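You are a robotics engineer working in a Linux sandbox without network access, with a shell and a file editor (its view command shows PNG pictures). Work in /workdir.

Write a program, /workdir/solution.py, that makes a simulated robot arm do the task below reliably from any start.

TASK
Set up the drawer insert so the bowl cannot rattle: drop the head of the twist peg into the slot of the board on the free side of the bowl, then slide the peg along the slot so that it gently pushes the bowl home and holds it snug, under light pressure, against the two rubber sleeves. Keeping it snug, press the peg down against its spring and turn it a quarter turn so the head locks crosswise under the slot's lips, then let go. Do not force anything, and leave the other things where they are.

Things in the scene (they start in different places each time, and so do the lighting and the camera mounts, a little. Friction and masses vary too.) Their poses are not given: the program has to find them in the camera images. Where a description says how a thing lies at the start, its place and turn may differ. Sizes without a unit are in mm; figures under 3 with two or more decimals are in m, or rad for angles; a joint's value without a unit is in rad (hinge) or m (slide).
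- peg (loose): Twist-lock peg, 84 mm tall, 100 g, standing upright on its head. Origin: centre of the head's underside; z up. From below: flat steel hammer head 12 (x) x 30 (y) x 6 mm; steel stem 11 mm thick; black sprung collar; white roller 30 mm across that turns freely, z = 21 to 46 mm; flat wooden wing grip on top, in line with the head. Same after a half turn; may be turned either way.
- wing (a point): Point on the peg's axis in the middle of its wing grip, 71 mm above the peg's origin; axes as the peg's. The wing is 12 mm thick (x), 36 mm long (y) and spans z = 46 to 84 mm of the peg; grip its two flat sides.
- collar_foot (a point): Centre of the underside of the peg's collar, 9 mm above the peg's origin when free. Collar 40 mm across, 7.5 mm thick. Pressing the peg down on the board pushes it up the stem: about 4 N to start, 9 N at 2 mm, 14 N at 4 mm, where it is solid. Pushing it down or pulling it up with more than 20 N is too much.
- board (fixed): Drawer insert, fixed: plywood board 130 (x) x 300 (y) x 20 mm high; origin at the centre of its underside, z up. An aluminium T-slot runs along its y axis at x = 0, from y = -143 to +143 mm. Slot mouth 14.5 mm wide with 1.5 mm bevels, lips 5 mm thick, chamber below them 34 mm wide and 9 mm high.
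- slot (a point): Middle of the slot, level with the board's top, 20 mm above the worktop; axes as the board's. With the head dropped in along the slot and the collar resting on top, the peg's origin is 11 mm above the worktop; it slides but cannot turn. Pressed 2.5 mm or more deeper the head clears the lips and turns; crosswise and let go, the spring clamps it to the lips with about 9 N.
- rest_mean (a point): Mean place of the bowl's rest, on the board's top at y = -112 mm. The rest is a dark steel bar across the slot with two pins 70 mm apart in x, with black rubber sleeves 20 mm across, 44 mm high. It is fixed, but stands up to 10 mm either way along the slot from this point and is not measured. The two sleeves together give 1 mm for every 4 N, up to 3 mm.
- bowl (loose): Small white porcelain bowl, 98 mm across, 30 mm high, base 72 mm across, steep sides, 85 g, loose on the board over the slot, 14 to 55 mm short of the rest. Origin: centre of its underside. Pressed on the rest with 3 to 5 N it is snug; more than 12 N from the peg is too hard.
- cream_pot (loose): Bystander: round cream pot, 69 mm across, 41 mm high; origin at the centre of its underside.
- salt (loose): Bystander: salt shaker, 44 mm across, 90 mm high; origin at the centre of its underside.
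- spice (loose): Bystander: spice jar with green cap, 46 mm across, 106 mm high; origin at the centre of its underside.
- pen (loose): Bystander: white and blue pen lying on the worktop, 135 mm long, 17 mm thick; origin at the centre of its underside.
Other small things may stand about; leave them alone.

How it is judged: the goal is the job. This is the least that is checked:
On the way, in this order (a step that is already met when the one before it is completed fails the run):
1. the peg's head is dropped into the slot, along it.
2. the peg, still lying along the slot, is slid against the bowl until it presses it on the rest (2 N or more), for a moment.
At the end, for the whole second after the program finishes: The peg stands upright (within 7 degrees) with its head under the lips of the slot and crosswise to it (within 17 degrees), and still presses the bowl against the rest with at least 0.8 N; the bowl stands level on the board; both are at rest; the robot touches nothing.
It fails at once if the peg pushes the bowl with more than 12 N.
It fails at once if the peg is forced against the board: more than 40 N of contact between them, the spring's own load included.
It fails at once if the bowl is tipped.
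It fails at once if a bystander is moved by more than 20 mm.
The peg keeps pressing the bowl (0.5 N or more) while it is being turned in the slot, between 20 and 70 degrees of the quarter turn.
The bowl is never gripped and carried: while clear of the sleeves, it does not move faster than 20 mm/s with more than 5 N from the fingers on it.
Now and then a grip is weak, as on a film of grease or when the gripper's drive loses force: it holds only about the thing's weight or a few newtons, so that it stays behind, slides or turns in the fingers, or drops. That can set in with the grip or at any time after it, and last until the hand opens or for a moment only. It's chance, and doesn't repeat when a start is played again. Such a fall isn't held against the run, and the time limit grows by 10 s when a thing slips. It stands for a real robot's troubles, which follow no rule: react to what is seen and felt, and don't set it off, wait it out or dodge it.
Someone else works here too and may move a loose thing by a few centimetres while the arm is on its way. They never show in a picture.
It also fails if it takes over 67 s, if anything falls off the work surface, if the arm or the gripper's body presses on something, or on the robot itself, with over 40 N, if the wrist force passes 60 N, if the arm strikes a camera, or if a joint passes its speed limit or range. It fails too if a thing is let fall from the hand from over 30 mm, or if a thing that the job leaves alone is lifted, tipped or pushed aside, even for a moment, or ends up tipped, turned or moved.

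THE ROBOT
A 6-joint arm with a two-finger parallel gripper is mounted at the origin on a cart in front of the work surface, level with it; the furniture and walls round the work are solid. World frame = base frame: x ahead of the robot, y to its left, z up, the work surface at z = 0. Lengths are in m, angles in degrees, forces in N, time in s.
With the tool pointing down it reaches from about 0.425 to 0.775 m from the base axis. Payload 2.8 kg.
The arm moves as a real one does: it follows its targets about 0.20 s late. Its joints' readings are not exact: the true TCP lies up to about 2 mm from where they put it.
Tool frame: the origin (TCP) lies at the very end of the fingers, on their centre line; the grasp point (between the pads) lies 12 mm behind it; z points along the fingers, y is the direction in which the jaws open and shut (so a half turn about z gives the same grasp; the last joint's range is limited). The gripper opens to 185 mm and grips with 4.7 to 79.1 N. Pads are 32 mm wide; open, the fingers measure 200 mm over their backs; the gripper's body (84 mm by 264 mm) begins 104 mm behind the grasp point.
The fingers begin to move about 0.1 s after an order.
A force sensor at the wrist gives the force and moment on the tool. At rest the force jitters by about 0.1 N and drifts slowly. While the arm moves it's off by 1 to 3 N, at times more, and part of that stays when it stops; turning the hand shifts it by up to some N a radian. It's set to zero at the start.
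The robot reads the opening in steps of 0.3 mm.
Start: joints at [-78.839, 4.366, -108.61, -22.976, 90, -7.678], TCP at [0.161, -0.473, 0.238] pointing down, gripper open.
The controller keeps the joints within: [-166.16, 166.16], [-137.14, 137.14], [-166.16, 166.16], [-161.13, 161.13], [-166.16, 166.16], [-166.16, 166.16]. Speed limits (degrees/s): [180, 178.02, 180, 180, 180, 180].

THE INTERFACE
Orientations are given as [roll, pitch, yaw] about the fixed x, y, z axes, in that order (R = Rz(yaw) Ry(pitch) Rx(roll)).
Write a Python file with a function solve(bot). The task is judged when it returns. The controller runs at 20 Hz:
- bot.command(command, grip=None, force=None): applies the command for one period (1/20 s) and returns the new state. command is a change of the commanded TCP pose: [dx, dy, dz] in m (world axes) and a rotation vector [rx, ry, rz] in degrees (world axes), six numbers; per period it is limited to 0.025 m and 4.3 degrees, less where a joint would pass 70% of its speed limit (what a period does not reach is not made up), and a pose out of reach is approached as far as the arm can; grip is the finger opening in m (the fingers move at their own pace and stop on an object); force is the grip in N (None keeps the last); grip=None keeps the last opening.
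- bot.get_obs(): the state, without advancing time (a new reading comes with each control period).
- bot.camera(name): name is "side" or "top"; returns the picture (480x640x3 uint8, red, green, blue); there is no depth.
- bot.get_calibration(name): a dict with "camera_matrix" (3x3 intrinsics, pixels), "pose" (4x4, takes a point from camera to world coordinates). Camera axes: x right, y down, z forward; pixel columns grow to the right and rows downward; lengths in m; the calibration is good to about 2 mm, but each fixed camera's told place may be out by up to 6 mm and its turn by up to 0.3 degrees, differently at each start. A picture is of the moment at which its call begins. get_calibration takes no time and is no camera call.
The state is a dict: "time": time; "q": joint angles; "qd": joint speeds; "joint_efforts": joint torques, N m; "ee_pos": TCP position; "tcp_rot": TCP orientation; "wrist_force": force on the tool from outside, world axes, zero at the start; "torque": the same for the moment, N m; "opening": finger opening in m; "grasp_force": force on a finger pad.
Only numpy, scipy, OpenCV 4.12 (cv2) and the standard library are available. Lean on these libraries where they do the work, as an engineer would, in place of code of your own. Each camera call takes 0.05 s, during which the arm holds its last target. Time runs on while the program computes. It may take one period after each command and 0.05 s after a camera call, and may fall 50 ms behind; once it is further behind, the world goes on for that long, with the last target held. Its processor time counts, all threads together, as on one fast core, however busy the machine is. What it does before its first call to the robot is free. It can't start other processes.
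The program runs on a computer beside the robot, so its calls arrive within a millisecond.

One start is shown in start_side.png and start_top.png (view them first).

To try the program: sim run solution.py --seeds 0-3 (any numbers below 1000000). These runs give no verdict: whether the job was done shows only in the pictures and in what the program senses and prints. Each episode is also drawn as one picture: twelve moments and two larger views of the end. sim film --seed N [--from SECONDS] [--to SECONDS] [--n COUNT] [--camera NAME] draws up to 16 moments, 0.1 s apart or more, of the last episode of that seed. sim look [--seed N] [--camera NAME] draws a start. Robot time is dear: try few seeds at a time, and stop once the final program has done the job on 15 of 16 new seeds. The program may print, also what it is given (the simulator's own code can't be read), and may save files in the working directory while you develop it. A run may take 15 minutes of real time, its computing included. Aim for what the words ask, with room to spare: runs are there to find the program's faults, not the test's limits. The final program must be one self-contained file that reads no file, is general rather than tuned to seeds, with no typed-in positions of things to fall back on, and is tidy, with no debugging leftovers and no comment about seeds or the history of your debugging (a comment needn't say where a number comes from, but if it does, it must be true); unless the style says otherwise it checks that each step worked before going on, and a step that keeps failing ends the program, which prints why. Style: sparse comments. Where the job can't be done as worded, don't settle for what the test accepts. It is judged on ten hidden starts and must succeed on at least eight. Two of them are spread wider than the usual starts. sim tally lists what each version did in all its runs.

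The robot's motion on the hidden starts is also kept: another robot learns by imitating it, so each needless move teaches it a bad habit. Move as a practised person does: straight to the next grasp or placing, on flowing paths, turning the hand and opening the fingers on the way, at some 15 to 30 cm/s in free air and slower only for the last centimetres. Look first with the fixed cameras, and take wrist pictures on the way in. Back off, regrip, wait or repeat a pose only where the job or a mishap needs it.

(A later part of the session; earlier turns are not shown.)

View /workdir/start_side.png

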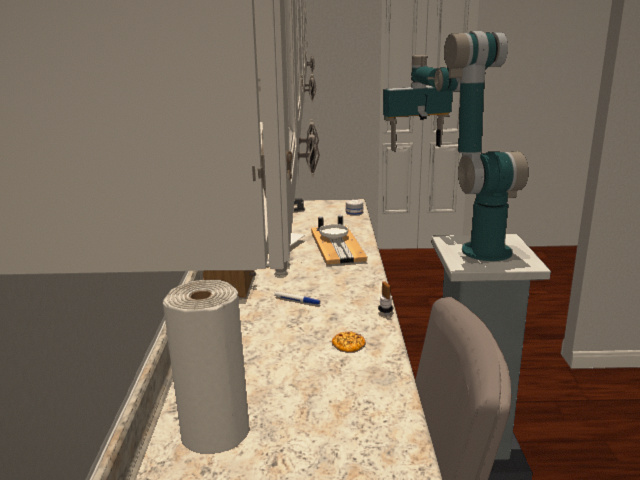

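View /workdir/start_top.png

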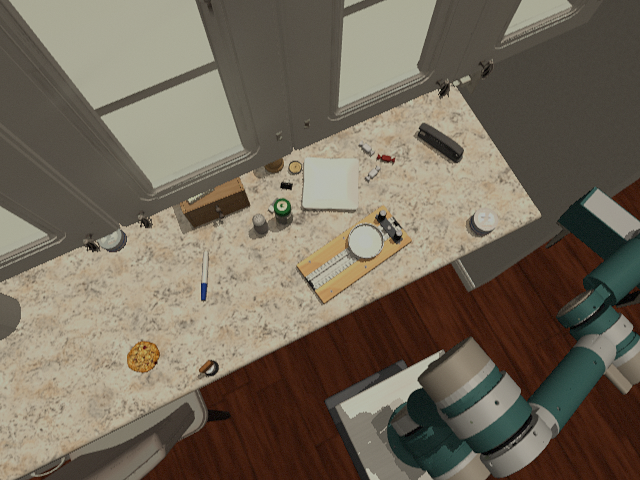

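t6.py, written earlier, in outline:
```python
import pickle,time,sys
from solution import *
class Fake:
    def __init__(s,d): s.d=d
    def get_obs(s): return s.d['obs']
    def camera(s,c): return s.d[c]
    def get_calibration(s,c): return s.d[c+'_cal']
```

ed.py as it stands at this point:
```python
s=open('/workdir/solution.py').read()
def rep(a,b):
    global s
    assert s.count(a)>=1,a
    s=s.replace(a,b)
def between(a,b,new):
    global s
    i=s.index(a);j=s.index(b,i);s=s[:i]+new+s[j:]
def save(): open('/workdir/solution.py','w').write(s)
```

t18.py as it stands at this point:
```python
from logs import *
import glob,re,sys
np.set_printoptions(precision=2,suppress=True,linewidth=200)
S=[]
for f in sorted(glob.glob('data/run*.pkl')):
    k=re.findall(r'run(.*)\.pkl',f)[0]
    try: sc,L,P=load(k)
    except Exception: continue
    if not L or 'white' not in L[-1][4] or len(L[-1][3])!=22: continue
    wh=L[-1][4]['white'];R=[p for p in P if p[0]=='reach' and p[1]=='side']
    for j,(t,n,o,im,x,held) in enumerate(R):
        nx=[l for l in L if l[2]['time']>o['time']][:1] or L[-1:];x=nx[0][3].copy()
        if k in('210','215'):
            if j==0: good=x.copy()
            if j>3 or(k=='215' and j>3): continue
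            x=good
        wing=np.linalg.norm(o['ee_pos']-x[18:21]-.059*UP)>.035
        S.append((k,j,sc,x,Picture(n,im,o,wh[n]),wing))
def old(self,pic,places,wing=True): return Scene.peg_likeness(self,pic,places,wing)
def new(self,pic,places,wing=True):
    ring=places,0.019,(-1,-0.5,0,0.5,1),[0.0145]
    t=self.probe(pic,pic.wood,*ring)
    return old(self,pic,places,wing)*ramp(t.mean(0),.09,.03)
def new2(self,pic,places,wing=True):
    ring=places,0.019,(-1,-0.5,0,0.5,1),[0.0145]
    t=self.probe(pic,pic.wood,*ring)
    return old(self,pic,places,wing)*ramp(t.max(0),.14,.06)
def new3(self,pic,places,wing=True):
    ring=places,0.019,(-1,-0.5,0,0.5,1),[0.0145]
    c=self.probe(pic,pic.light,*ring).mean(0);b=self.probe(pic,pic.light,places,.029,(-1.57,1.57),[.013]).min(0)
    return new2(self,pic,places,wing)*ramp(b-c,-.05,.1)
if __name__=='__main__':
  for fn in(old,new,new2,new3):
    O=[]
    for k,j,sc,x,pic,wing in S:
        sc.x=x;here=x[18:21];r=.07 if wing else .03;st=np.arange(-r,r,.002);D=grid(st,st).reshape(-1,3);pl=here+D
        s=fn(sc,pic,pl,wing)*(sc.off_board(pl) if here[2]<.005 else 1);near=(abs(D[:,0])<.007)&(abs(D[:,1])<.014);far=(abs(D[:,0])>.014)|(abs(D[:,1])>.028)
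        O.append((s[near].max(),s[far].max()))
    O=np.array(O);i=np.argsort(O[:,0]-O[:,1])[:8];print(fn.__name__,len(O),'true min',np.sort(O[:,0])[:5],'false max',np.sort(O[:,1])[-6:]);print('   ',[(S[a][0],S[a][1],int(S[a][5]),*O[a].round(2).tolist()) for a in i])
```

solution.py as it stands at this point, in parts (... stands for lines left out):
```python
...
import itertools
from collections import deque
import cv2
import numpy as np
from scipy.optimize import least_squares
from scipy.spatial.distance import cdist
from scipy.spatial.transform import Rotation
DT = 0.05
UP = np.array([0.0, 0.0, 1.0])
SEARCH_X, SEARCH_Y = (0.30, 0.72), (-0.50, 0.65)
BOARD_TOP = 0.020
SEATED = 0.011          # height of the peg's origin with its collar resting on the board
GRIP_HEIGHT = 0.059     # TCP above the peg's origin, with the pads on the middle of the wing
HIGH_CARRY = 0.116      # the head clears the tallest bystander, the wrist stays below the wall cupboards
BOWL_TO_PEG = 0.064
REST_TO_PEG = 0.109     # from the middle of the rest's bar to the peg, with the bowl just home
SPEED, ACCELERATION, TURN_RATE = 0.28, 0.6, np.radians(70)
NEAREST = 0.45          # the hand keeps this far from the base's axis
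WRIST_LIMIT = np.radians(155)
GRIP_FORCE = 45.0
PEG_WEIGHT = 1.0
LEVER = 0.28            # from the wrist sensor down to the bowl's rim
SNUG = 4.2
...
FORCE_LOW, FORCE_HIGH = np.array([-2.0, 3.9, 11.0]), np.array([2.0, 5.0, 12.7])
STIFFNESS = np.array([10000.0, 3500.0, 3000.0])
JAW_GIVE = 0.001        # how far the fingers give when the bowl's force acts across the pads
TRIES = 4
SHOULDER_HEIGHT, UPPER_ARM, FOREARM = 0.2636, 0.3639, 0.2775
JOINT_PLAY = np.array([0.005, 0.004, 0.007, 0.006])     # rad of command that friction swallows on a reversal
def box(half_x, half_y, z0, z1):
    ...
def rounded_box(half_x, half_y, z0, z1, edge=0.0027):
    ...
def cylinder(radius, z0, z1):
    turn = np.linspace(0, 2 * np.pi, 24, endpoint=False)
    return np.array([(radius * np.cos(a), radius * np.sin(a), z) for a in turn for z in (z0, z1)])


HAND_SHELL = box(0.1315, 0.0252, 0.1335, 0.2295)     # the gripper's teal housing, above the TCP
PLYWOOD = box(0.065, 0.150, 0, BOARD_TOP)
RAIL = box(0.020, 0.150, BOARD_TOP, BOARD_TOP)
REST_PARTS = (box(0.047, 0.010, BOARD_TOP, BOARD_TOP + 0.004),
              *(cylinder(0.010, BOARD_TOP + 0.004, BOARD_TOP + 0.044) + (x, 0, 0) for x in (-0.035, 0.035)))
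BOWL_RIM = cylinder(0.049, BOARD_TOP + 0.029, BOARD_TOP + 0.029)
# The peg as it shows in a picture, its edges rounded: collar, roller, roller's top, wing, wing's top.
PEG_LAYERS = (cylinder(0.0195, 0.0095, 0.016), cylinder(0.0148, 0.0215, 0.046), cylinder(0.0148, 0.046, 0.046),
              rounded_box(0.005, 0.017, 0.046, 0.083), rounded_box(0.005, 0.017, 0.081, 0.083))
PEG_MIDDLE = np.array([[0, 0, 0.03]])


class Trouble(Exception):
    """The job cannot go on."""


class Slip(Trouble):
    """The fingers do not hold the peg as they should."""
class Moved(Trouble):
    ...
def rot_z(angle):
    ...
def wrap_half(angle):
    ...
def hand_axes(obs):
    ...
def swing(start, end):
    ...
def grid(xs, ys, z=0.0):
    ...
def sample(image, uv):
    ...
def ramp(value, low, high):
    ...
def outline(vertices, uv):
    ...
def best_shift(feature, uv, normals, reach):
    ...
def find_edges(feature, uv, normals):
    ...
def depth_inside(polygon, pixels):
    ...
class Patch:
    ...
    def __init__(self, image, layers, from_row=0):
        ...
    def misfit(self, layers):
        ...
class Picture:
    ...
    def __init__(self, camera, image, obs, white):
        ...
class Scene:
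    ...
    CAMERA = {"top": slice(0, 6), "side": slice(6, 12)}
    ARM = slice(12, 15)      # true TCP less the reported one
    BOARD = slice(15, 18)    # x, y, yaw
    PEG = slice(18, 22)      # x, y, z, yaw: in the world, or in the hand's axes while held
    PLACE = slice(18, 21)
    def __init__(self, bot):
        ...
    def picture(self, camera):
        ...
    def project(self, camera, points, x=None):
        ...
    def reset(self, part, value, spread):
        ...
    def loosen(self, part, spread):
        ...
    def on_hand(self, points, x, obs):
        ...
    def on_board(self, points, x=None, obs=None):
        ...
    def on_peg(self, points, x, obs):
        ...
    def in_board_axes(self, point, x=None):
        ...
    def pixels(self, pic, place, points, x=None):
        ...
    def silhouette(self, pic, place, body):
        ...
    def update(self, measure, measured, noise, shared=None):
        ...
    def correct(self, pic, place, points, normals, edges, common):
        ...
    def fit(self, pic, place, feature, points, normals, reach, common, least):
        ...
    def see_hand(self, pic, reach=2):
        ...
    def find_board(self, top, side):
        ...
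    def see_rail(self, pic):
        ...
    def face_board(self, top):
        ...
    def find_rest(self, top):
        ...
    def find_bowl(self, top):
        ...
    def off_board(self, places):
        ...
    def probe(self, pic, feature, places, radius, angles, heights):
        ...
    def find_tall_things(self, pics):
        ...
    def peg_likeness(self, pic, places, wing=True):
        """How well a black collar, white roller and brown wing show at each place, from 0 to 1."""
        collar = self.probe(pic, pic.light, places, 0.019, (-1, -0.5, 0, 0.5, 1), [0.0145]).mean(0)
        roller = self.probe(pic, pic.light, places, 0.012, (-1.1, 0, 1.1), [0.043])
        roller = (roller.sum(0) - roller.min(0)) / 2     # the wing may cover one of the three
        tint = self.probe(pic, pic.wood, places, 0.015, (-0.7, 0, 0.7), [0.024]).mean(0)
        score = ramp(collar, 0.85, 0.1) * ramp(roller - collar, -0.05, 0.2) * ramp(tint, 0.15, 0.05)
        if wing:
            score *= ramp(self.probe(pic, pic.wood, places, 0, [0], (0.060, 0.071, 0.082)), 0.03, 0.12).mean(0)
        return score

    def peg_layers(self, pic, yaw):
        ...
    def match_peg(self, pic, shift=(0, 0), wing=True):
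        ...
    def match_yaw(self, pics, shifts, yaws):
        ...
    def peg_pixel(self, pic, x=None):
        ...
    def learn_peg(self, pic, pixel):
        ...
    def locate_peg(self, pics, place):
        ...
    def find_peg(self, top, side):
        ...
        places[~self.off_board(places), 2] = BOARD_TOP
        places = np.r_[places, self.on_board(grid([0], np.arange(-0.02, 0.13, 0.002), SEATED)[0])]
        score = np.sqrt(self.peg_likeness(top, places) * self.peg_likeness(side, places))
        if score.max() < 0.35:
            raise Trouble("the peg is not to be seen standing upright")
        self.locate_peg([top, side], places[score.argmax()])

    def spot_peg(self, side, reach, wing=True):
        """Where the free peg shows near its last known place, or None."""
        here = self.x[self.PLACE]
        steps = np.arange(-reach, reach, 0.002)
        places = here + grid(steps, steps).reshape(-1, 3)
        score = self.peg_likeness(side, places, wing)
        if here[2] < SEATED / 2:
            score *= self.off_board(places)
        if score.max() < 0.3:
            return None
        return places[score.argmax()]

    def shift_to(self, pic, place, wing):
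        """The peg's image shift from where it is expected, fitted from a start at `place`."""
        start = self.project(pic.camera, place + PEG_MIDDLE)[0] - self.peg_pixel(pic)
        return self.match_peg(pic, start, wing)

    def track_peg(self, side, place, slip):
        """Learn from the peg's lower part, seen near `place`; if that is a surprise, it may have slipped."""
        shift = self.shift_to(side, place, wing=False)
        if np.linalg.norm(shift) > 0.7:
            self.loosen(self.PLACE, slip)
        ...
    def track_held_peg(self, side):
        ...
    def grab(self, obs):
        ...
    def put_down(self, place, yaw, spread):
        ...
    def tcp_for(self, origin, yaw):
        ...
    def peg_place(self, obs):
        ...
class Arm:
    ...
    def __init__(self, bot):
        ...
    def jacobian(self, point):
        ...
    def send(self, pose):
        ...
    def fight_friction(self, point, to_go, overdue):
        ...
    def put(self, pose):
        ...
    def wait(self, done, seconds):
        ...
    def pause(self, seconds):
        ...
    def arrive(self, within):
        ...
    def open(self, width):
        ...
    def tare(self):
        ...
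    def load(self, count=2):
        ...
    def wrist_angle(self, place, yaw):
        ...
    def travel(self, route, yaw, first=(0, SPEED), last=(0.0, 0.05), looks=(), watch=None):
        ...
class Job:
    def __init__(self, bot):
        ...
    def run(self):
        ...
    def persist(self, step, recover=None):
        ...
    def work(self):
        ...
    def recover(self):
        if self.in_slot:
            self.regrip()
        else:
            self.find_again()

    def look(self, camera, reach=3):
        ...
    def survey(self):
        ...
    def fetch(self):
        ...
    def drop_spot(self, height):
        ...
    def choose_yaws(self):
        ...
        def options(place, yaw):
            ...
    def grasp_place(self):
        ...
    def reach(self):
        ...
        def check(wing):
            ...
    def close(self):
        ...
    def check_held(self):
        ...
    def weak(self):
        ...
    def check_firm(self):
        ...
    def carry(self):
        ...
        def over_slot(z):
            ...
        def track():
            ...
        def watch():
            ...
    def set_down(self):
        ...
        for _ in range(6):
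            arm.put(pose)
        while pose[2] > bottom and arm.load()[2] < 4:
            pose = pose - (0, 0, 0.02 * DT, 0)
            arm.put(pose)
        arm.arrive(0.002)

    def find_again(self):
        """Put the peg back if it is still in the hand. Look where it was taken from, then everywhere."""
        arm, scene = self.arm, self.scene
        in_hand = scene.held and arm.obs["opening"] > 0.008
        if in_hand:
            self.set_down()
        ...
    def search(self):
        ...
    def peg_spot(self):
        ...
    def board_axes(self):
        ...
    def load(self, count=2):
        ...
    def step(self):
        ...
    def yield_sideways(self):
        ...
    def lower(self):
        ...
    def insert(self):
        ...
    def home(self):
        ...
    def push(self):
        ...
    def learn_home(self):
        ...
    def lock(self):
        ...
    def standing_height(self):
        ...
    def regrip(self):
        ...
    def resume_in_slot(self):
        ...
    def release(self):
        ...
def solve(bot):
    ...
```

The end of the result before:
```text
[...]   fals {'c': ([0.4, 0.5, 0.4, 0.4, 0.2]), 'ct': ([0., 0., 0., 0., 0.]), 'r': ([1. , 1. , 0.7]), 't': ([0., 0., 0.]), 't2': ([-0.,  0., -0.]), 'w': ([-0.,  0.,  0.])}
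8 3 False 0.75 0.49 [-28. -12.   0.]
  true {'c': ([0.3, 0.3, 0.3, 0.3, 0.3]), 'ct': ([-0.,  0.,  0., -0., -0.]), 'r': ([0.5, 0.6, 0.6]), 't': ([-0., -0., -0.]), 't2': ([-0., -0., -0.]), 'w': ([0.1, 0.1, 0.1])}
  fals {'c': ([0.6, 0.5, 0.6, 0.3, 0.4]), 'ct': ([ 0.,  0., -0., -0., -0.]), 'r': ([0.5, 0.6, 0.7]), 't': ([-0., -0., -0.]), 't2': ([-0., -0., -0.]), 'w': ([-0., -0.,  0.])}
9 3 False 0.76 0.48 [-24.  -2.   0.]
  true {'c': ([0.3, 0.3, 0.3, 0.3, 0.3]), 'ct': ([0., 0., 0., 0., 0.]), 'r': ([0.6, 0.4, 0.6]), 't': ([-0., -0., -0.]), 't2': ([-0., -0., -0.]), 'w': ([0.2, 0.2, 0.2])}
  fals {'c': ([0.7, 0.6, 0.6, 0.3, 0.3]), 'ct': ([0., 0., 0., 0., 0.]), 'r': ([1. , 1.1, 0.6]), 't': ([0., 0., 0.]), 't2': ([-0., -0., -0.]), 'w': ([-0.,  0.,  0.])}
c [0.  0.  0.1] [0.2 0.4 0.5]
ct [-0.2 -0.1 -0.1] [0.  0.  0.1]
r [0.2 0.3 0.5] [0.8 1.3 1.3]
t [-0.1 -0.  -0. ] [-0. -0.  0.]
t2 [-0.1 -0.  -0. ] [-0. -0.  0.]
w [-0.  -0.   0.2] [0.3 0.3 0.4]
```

```bash
cd /workdir && cat > t20.py <<'E'
from t18 import *
import pickle
from t6 import Fake
np.set_printoptions(precision=2,suppress=True,linewidth=220)
for i in range(96):
    d=pickle.load(open(f'data/d{i}.pkl','rb'));sc=Scene(Fake(d));top,side=sc.picture('top'),sc.picture('side');sc.see_hand(top,7);sc.see_hand(side,7);sc.find_board(top,side);sc.find_peg(top,side)
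    S.append(('d%d'%i,0,sc,sc.x.copy(),side,True))
def mk(tint,beside,nb,lo=0.95,hi=1.5,below=False,power=1):
    def f(self,pic,places,wing=True):
        s=old(self,pic,places,wing)
        c=np.sort(self.probe(pic,pic.light,places,0.019,(-1,-0.5,0,0.5,1),[0.0145]),0)[-nb:].mean(0)
        if tint: s=s*ramp(self.probe(pic,pic.wood,places,.012,(-1.2,0,1.2),(.026,.036)).max(0),.11,.04)
        if beside:
            b=self.probe(pic,pic.light,places,.028,(-1.57,1.57),[.013]).min(0)
            s=s*ramp((b+.05)/(c+.05),lo,hi)
        if below:
            b=self.probe(pic,pic.light,places,.015,(-.7,0,.7),[.032]).min(0)
            s=s*ramp((b+.05)/(c+.05),lo,hi)
        return s
    return f
for a in[(0,0,5),(1,0,5),(1,1,5,.6,1.4),(1,1,2,.5,1.4),(1,1,1,.5,1.4),(1,0,2,.5,1.4,True),(1,1,2,.5,1.4,True),(1,1,5,.6,1.3,True)]:
    fn=mk(*a);O=[]
    for k,j,sc,x,pic,wing in S:
        sc.x=x;here=x[18:21];r=.07 if wing else .03;st=np.arange(-r,r,.002);D=grid(st,st).reshape(-1,3);pl=here+D
        s=fn(sc,pic,pl,wing)*(sc.off_board(pl) if here[2]<.005 else 1);near=(abs(D[:,0])<.007)&(abs(D[:,1])<.014);far=(abs(D[:,0])>.014)|(abs(D[:,1])>.04)
        O.append((s[near].max(),s[far].max()))
    O=np.array(O);R=O[:,1]/O[:,0];i=np.argsort(-R)[:7];print(a,'true min',np.sort(O[:,0])[:4],'ratio pct',np.percentile(R,[50,90,97]));print('   ',['%s/%d/%d %.2f %.2f'%(S[a][0],S[a][1],S[a][5],*O[a]) for a in i])
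E
OMP_NUM_THREADS=1 python3 t20.py
```

```text
(0, 0, 5) true min [0.35 0.43 0.44 0.46] ratio pct [0.5  0.78 0.86]
    ['210/2/1 0.43 0.51', '210/3/1 0.44 0.50', '215/2/1 0.46 0.50', '215/3/1 0.55 0.50', '13/4/1 0.97 0.85', '16/0/1 1.00 0.87', '215/1/1 0.63 0.55']
(1, 0, 5) true min [0.35 0.43 0.44 0.46] ratio pct [0.46 0.75 0.8 ]
    ['16/0/1 1.00 0.87', '212/2/0 0.75 0.65', '24/3/0 1.00 0.85', '7/2/0 0.82 0.67', '22/2/0 0.74 0.61', '4/2/0 0.81 0.66', '3/3/0 1.00 0.81']
(1, 1, 5, 0.6, 1.4) true min [0.35 0.42 0.43 0.46] ratio pct [0.15 0.46 0.64]
    ['16/0/1 1.00 0.87', '4/2/0 0.81 0.59', '212/2/0 0.75 0.54', '19/2/0 1.00 0.72', '14/2/0 1.00 0.70', '22/2/0 0.74 0.50', '17/2/0 0.99 0.66']
(1, 1, 2, 0.5, 1.4) true min [0.35 0.42 0.43 0.46] ratio pct [0.12 0.35 0.48]
    ['16/0/1 1.00 0.65', '14/2/0 1.00 0.64', '7/0/1 0.79 0.49', '212/2/0 0.75 0.44', '4/2/0 0.81 0.42', '10/2/0 0.75 0.38', '22/2/0 0.74 0.38']
(1, 1, 1, 0.5, 1.4) true min [0.35 0.42 0.43 0.46] ratio pct [0.11 0.34 0.46]
    ['14/2/0 1.00 0.64', '7/0/1 0.79 0.49', '212/2/0 0.75 0.43', '4/2/0 0.81 0.42', '30/0/1 1.00 0.49', '10/2/0 0.75 0.37', '22/2/0 0.74 0.37']
(1, 0, 2, 0.5, 1.4, True) true min [0.29 0.42 0.43 0.45] ratio pct [0.13 0.6  0.74]
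    ['16/0/1 1.00 0.87', '212/2/0 0.75 0.60', '7/2/0 0.82 0.64', '11/2/0 0.66 0.52', '214/3/0 0.72 0.55', '19/2/0 1.00 0.76', '14/2/0 1.00 0.75']
(1, 1, 2, 0.5, 1.4, True) true min [0.29 0.42 0.43 0.45] ratio pct [0.01 0.25 0.39]
    ['16/0/1 1.00 0.64', '7/0/1 0.79 0.49', '212/2/0 0.75 0.44', '4/2/0 0.81 0.41', '14/2/0 1.00 0.45', '19/2/0 1.00 0.43', '11/2/0 0.66 0.29']
(1, 1, 5, 0.6, 1.3, True) true min [0.34 0.43 0.43 0.46] ratio pct [0.06 0.48 0.65]
    ['16/0/1 1.00 0.87', '212/2/0 0.75 0.60', '4/2/0 0.81 0.59', '19/2/0 1.00 0.72', '14/2/0 1.00 0.70', '22/2/0 0.74 0.51', '17/2/0 0.99 0.67']
```

```bash
cd /workdir && python3 - <<'E'
from ed import *
between('    def spot_peg(self','    def shift_to','''    def spot_peg(self, side, reach, wing=True):
        """Where the free peg shows near its last known place, or None."""
        here = self.x[self.PLACE]
        steps = np.arange(-reach, reach, 0.002)
        places = here + grid(steps, steps).reshape(-1, 3)
        score = self.peg_likeness(side, places, wing)
        if here[2] < SEATED / 2:
            score *= self.off_board(places)
        # Unlike a shadow, the collar is darker than what lies on both sides, and no floor shows through the roller.
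        collar = self.probe(side, side.light, places, *COLLAR_FRONT).max(0)
        beside = self.probe(side, side.light, places, 0.028, (-np.pi / 2, np.pi / 2), [0.013]).min(0)
        tint = self.probe(side, side.wood, places, 0.012, (-1.2, 0, 1.2), (0.026, 0.036)).max(0)
        score *= ramp((beside + 0.05) / (collar + 0.05), 0.5, 1.4) * ramp(tint, 0.11, 0.04)
        best = np.argmax(score / (1 + np.square((places - here) / reach).sum(1) / 2))
        return places[best] if score[best] > 0.25 else None

''')
rep('places, 0.019, (-1, -0.5, 0, 0.5, 1), [0.0145]).mean(0)','places, *COLLAR_FRONT).mean(0)')
rep('PEG_MIDDLE = np.array([[0, 0, 0.03]])\n','PEG_MIDDLE = np.array([[0, 0, 0.03]])\nCOLLAR_FRONT = 0.019, (-1, -0.5, 0, 0.5, 1), [0.0145]     # radius, angles and height of spots to probe\n')
save()
E
cat > t21.py <<'E'
from t18 import *
import time
np.set_printoptions(precision=1,suppress=True,linewidth=220)
rng=np.random.default_rng(0);E=[];t0=time.process_time();n=0
for k,j,sc,x,pic,wing in S:
    for r in range(6 if wing else 2):
        a=rng.uniform(0,6.3);m=rng.uniform(.015,.045 if wing else .02)*(r>0)
        sc.x=x.copy();sc.x[18:20]+=m*np.array([np.cos(a),np.sin(a)]);sc.held=False
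        pl=sc.spot_peg(pic,.07 if wing else .03,wing);n+=1
        if pl is None: print(k,j,'none');continue
        e=sc.peg_pixel(pic)+sc.shift_to(pic,pl,wing)-sc.peg_pixel(pic,x);E.append(np.linalg.norm(e))
        if E[-1]>1.0: print(k,j,wing,r,(pl-x[18:21])*1e3,e)
print(np.percentile(E,[50,95,100]),n,(time.process_time()-t0)/n*1e3,'ms')
# peg in the slot: after letting go, and at regrips
for f in sorted(glob.glob('data/run*.pkl')):
    k=re.findall(r'run(.*)\.pkl',f)[0]
    try: sc,L,P=load(k)
    except Exception: continue
    for t,n,o,im,x,held in P:
        if t in('release','regrip','find_again') and n=='side':
            wh=L[-1][4]['white'];sc.x=x.copy();sc.held=False
            if held:
                l=[l for l in L if l[0]=='lock'][-1];sc.held=True;p=sc.peg_place(l[2])+.001*UP;sc.put_down(p,0,(0,0,0))
            pl=sc.spot_peg(Picture(n,im,o,wh[n]),.01 if t=='release' else .03,t=='release')
            if pl is None or t!='release': print(k,t,None if pl is None else (pl-sc.x[18:21])*1e3)
E
OMP_NUM_THREADS=1 python3 t21.py
```

```text
16 0 True 0 [6. 0. 0.] [-2.1  0.3]
16 0 True 1 [ 5.  -1.2  0. ] [-2.1  0.3]
16 0 True 2 [6.8 2.  0. ] [-2.1  0.2]
16 0 True 3 [ 6.4 -8.5  0. ] [-2.1  0.3]
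16 0 True 4 [ 6.2 -7.2  0. ] [-2.1  0.3]
16 0 True 5 [7.2 3.1 0. ] [-2.2  0.2]
[0.1 0.3 2.2] 834 16.052562754196643 ms
10 find_again [-2. -2.  0.]
11 find_again [ 0. -2.  0.]
12 regrip [2. 2. 0.]
13 find_again None
13 find_again None
14 regrip None
16 find_again [-2. -2.  0.]
203 find_again [ 0. -2.  0.]
207 find_again [ 0. -4.  0.]
209 find_again [ 0. -2.  0.]
21 find_again [-2. -2.  0.]
211 find_again [-2. -2.  0.]
26 regrip [0. 0. 0.]
28 find_again [0. 0. 0.]
29 regrip [ 0. -2.  0.]
29 regrip [ 0. -2.  0.]
4 regrip None
5 regrip [2. 6. 0.]
6 regrip [0. 0. 0.]
6 regrip [0. 0. 0.]
8 regrip None
```

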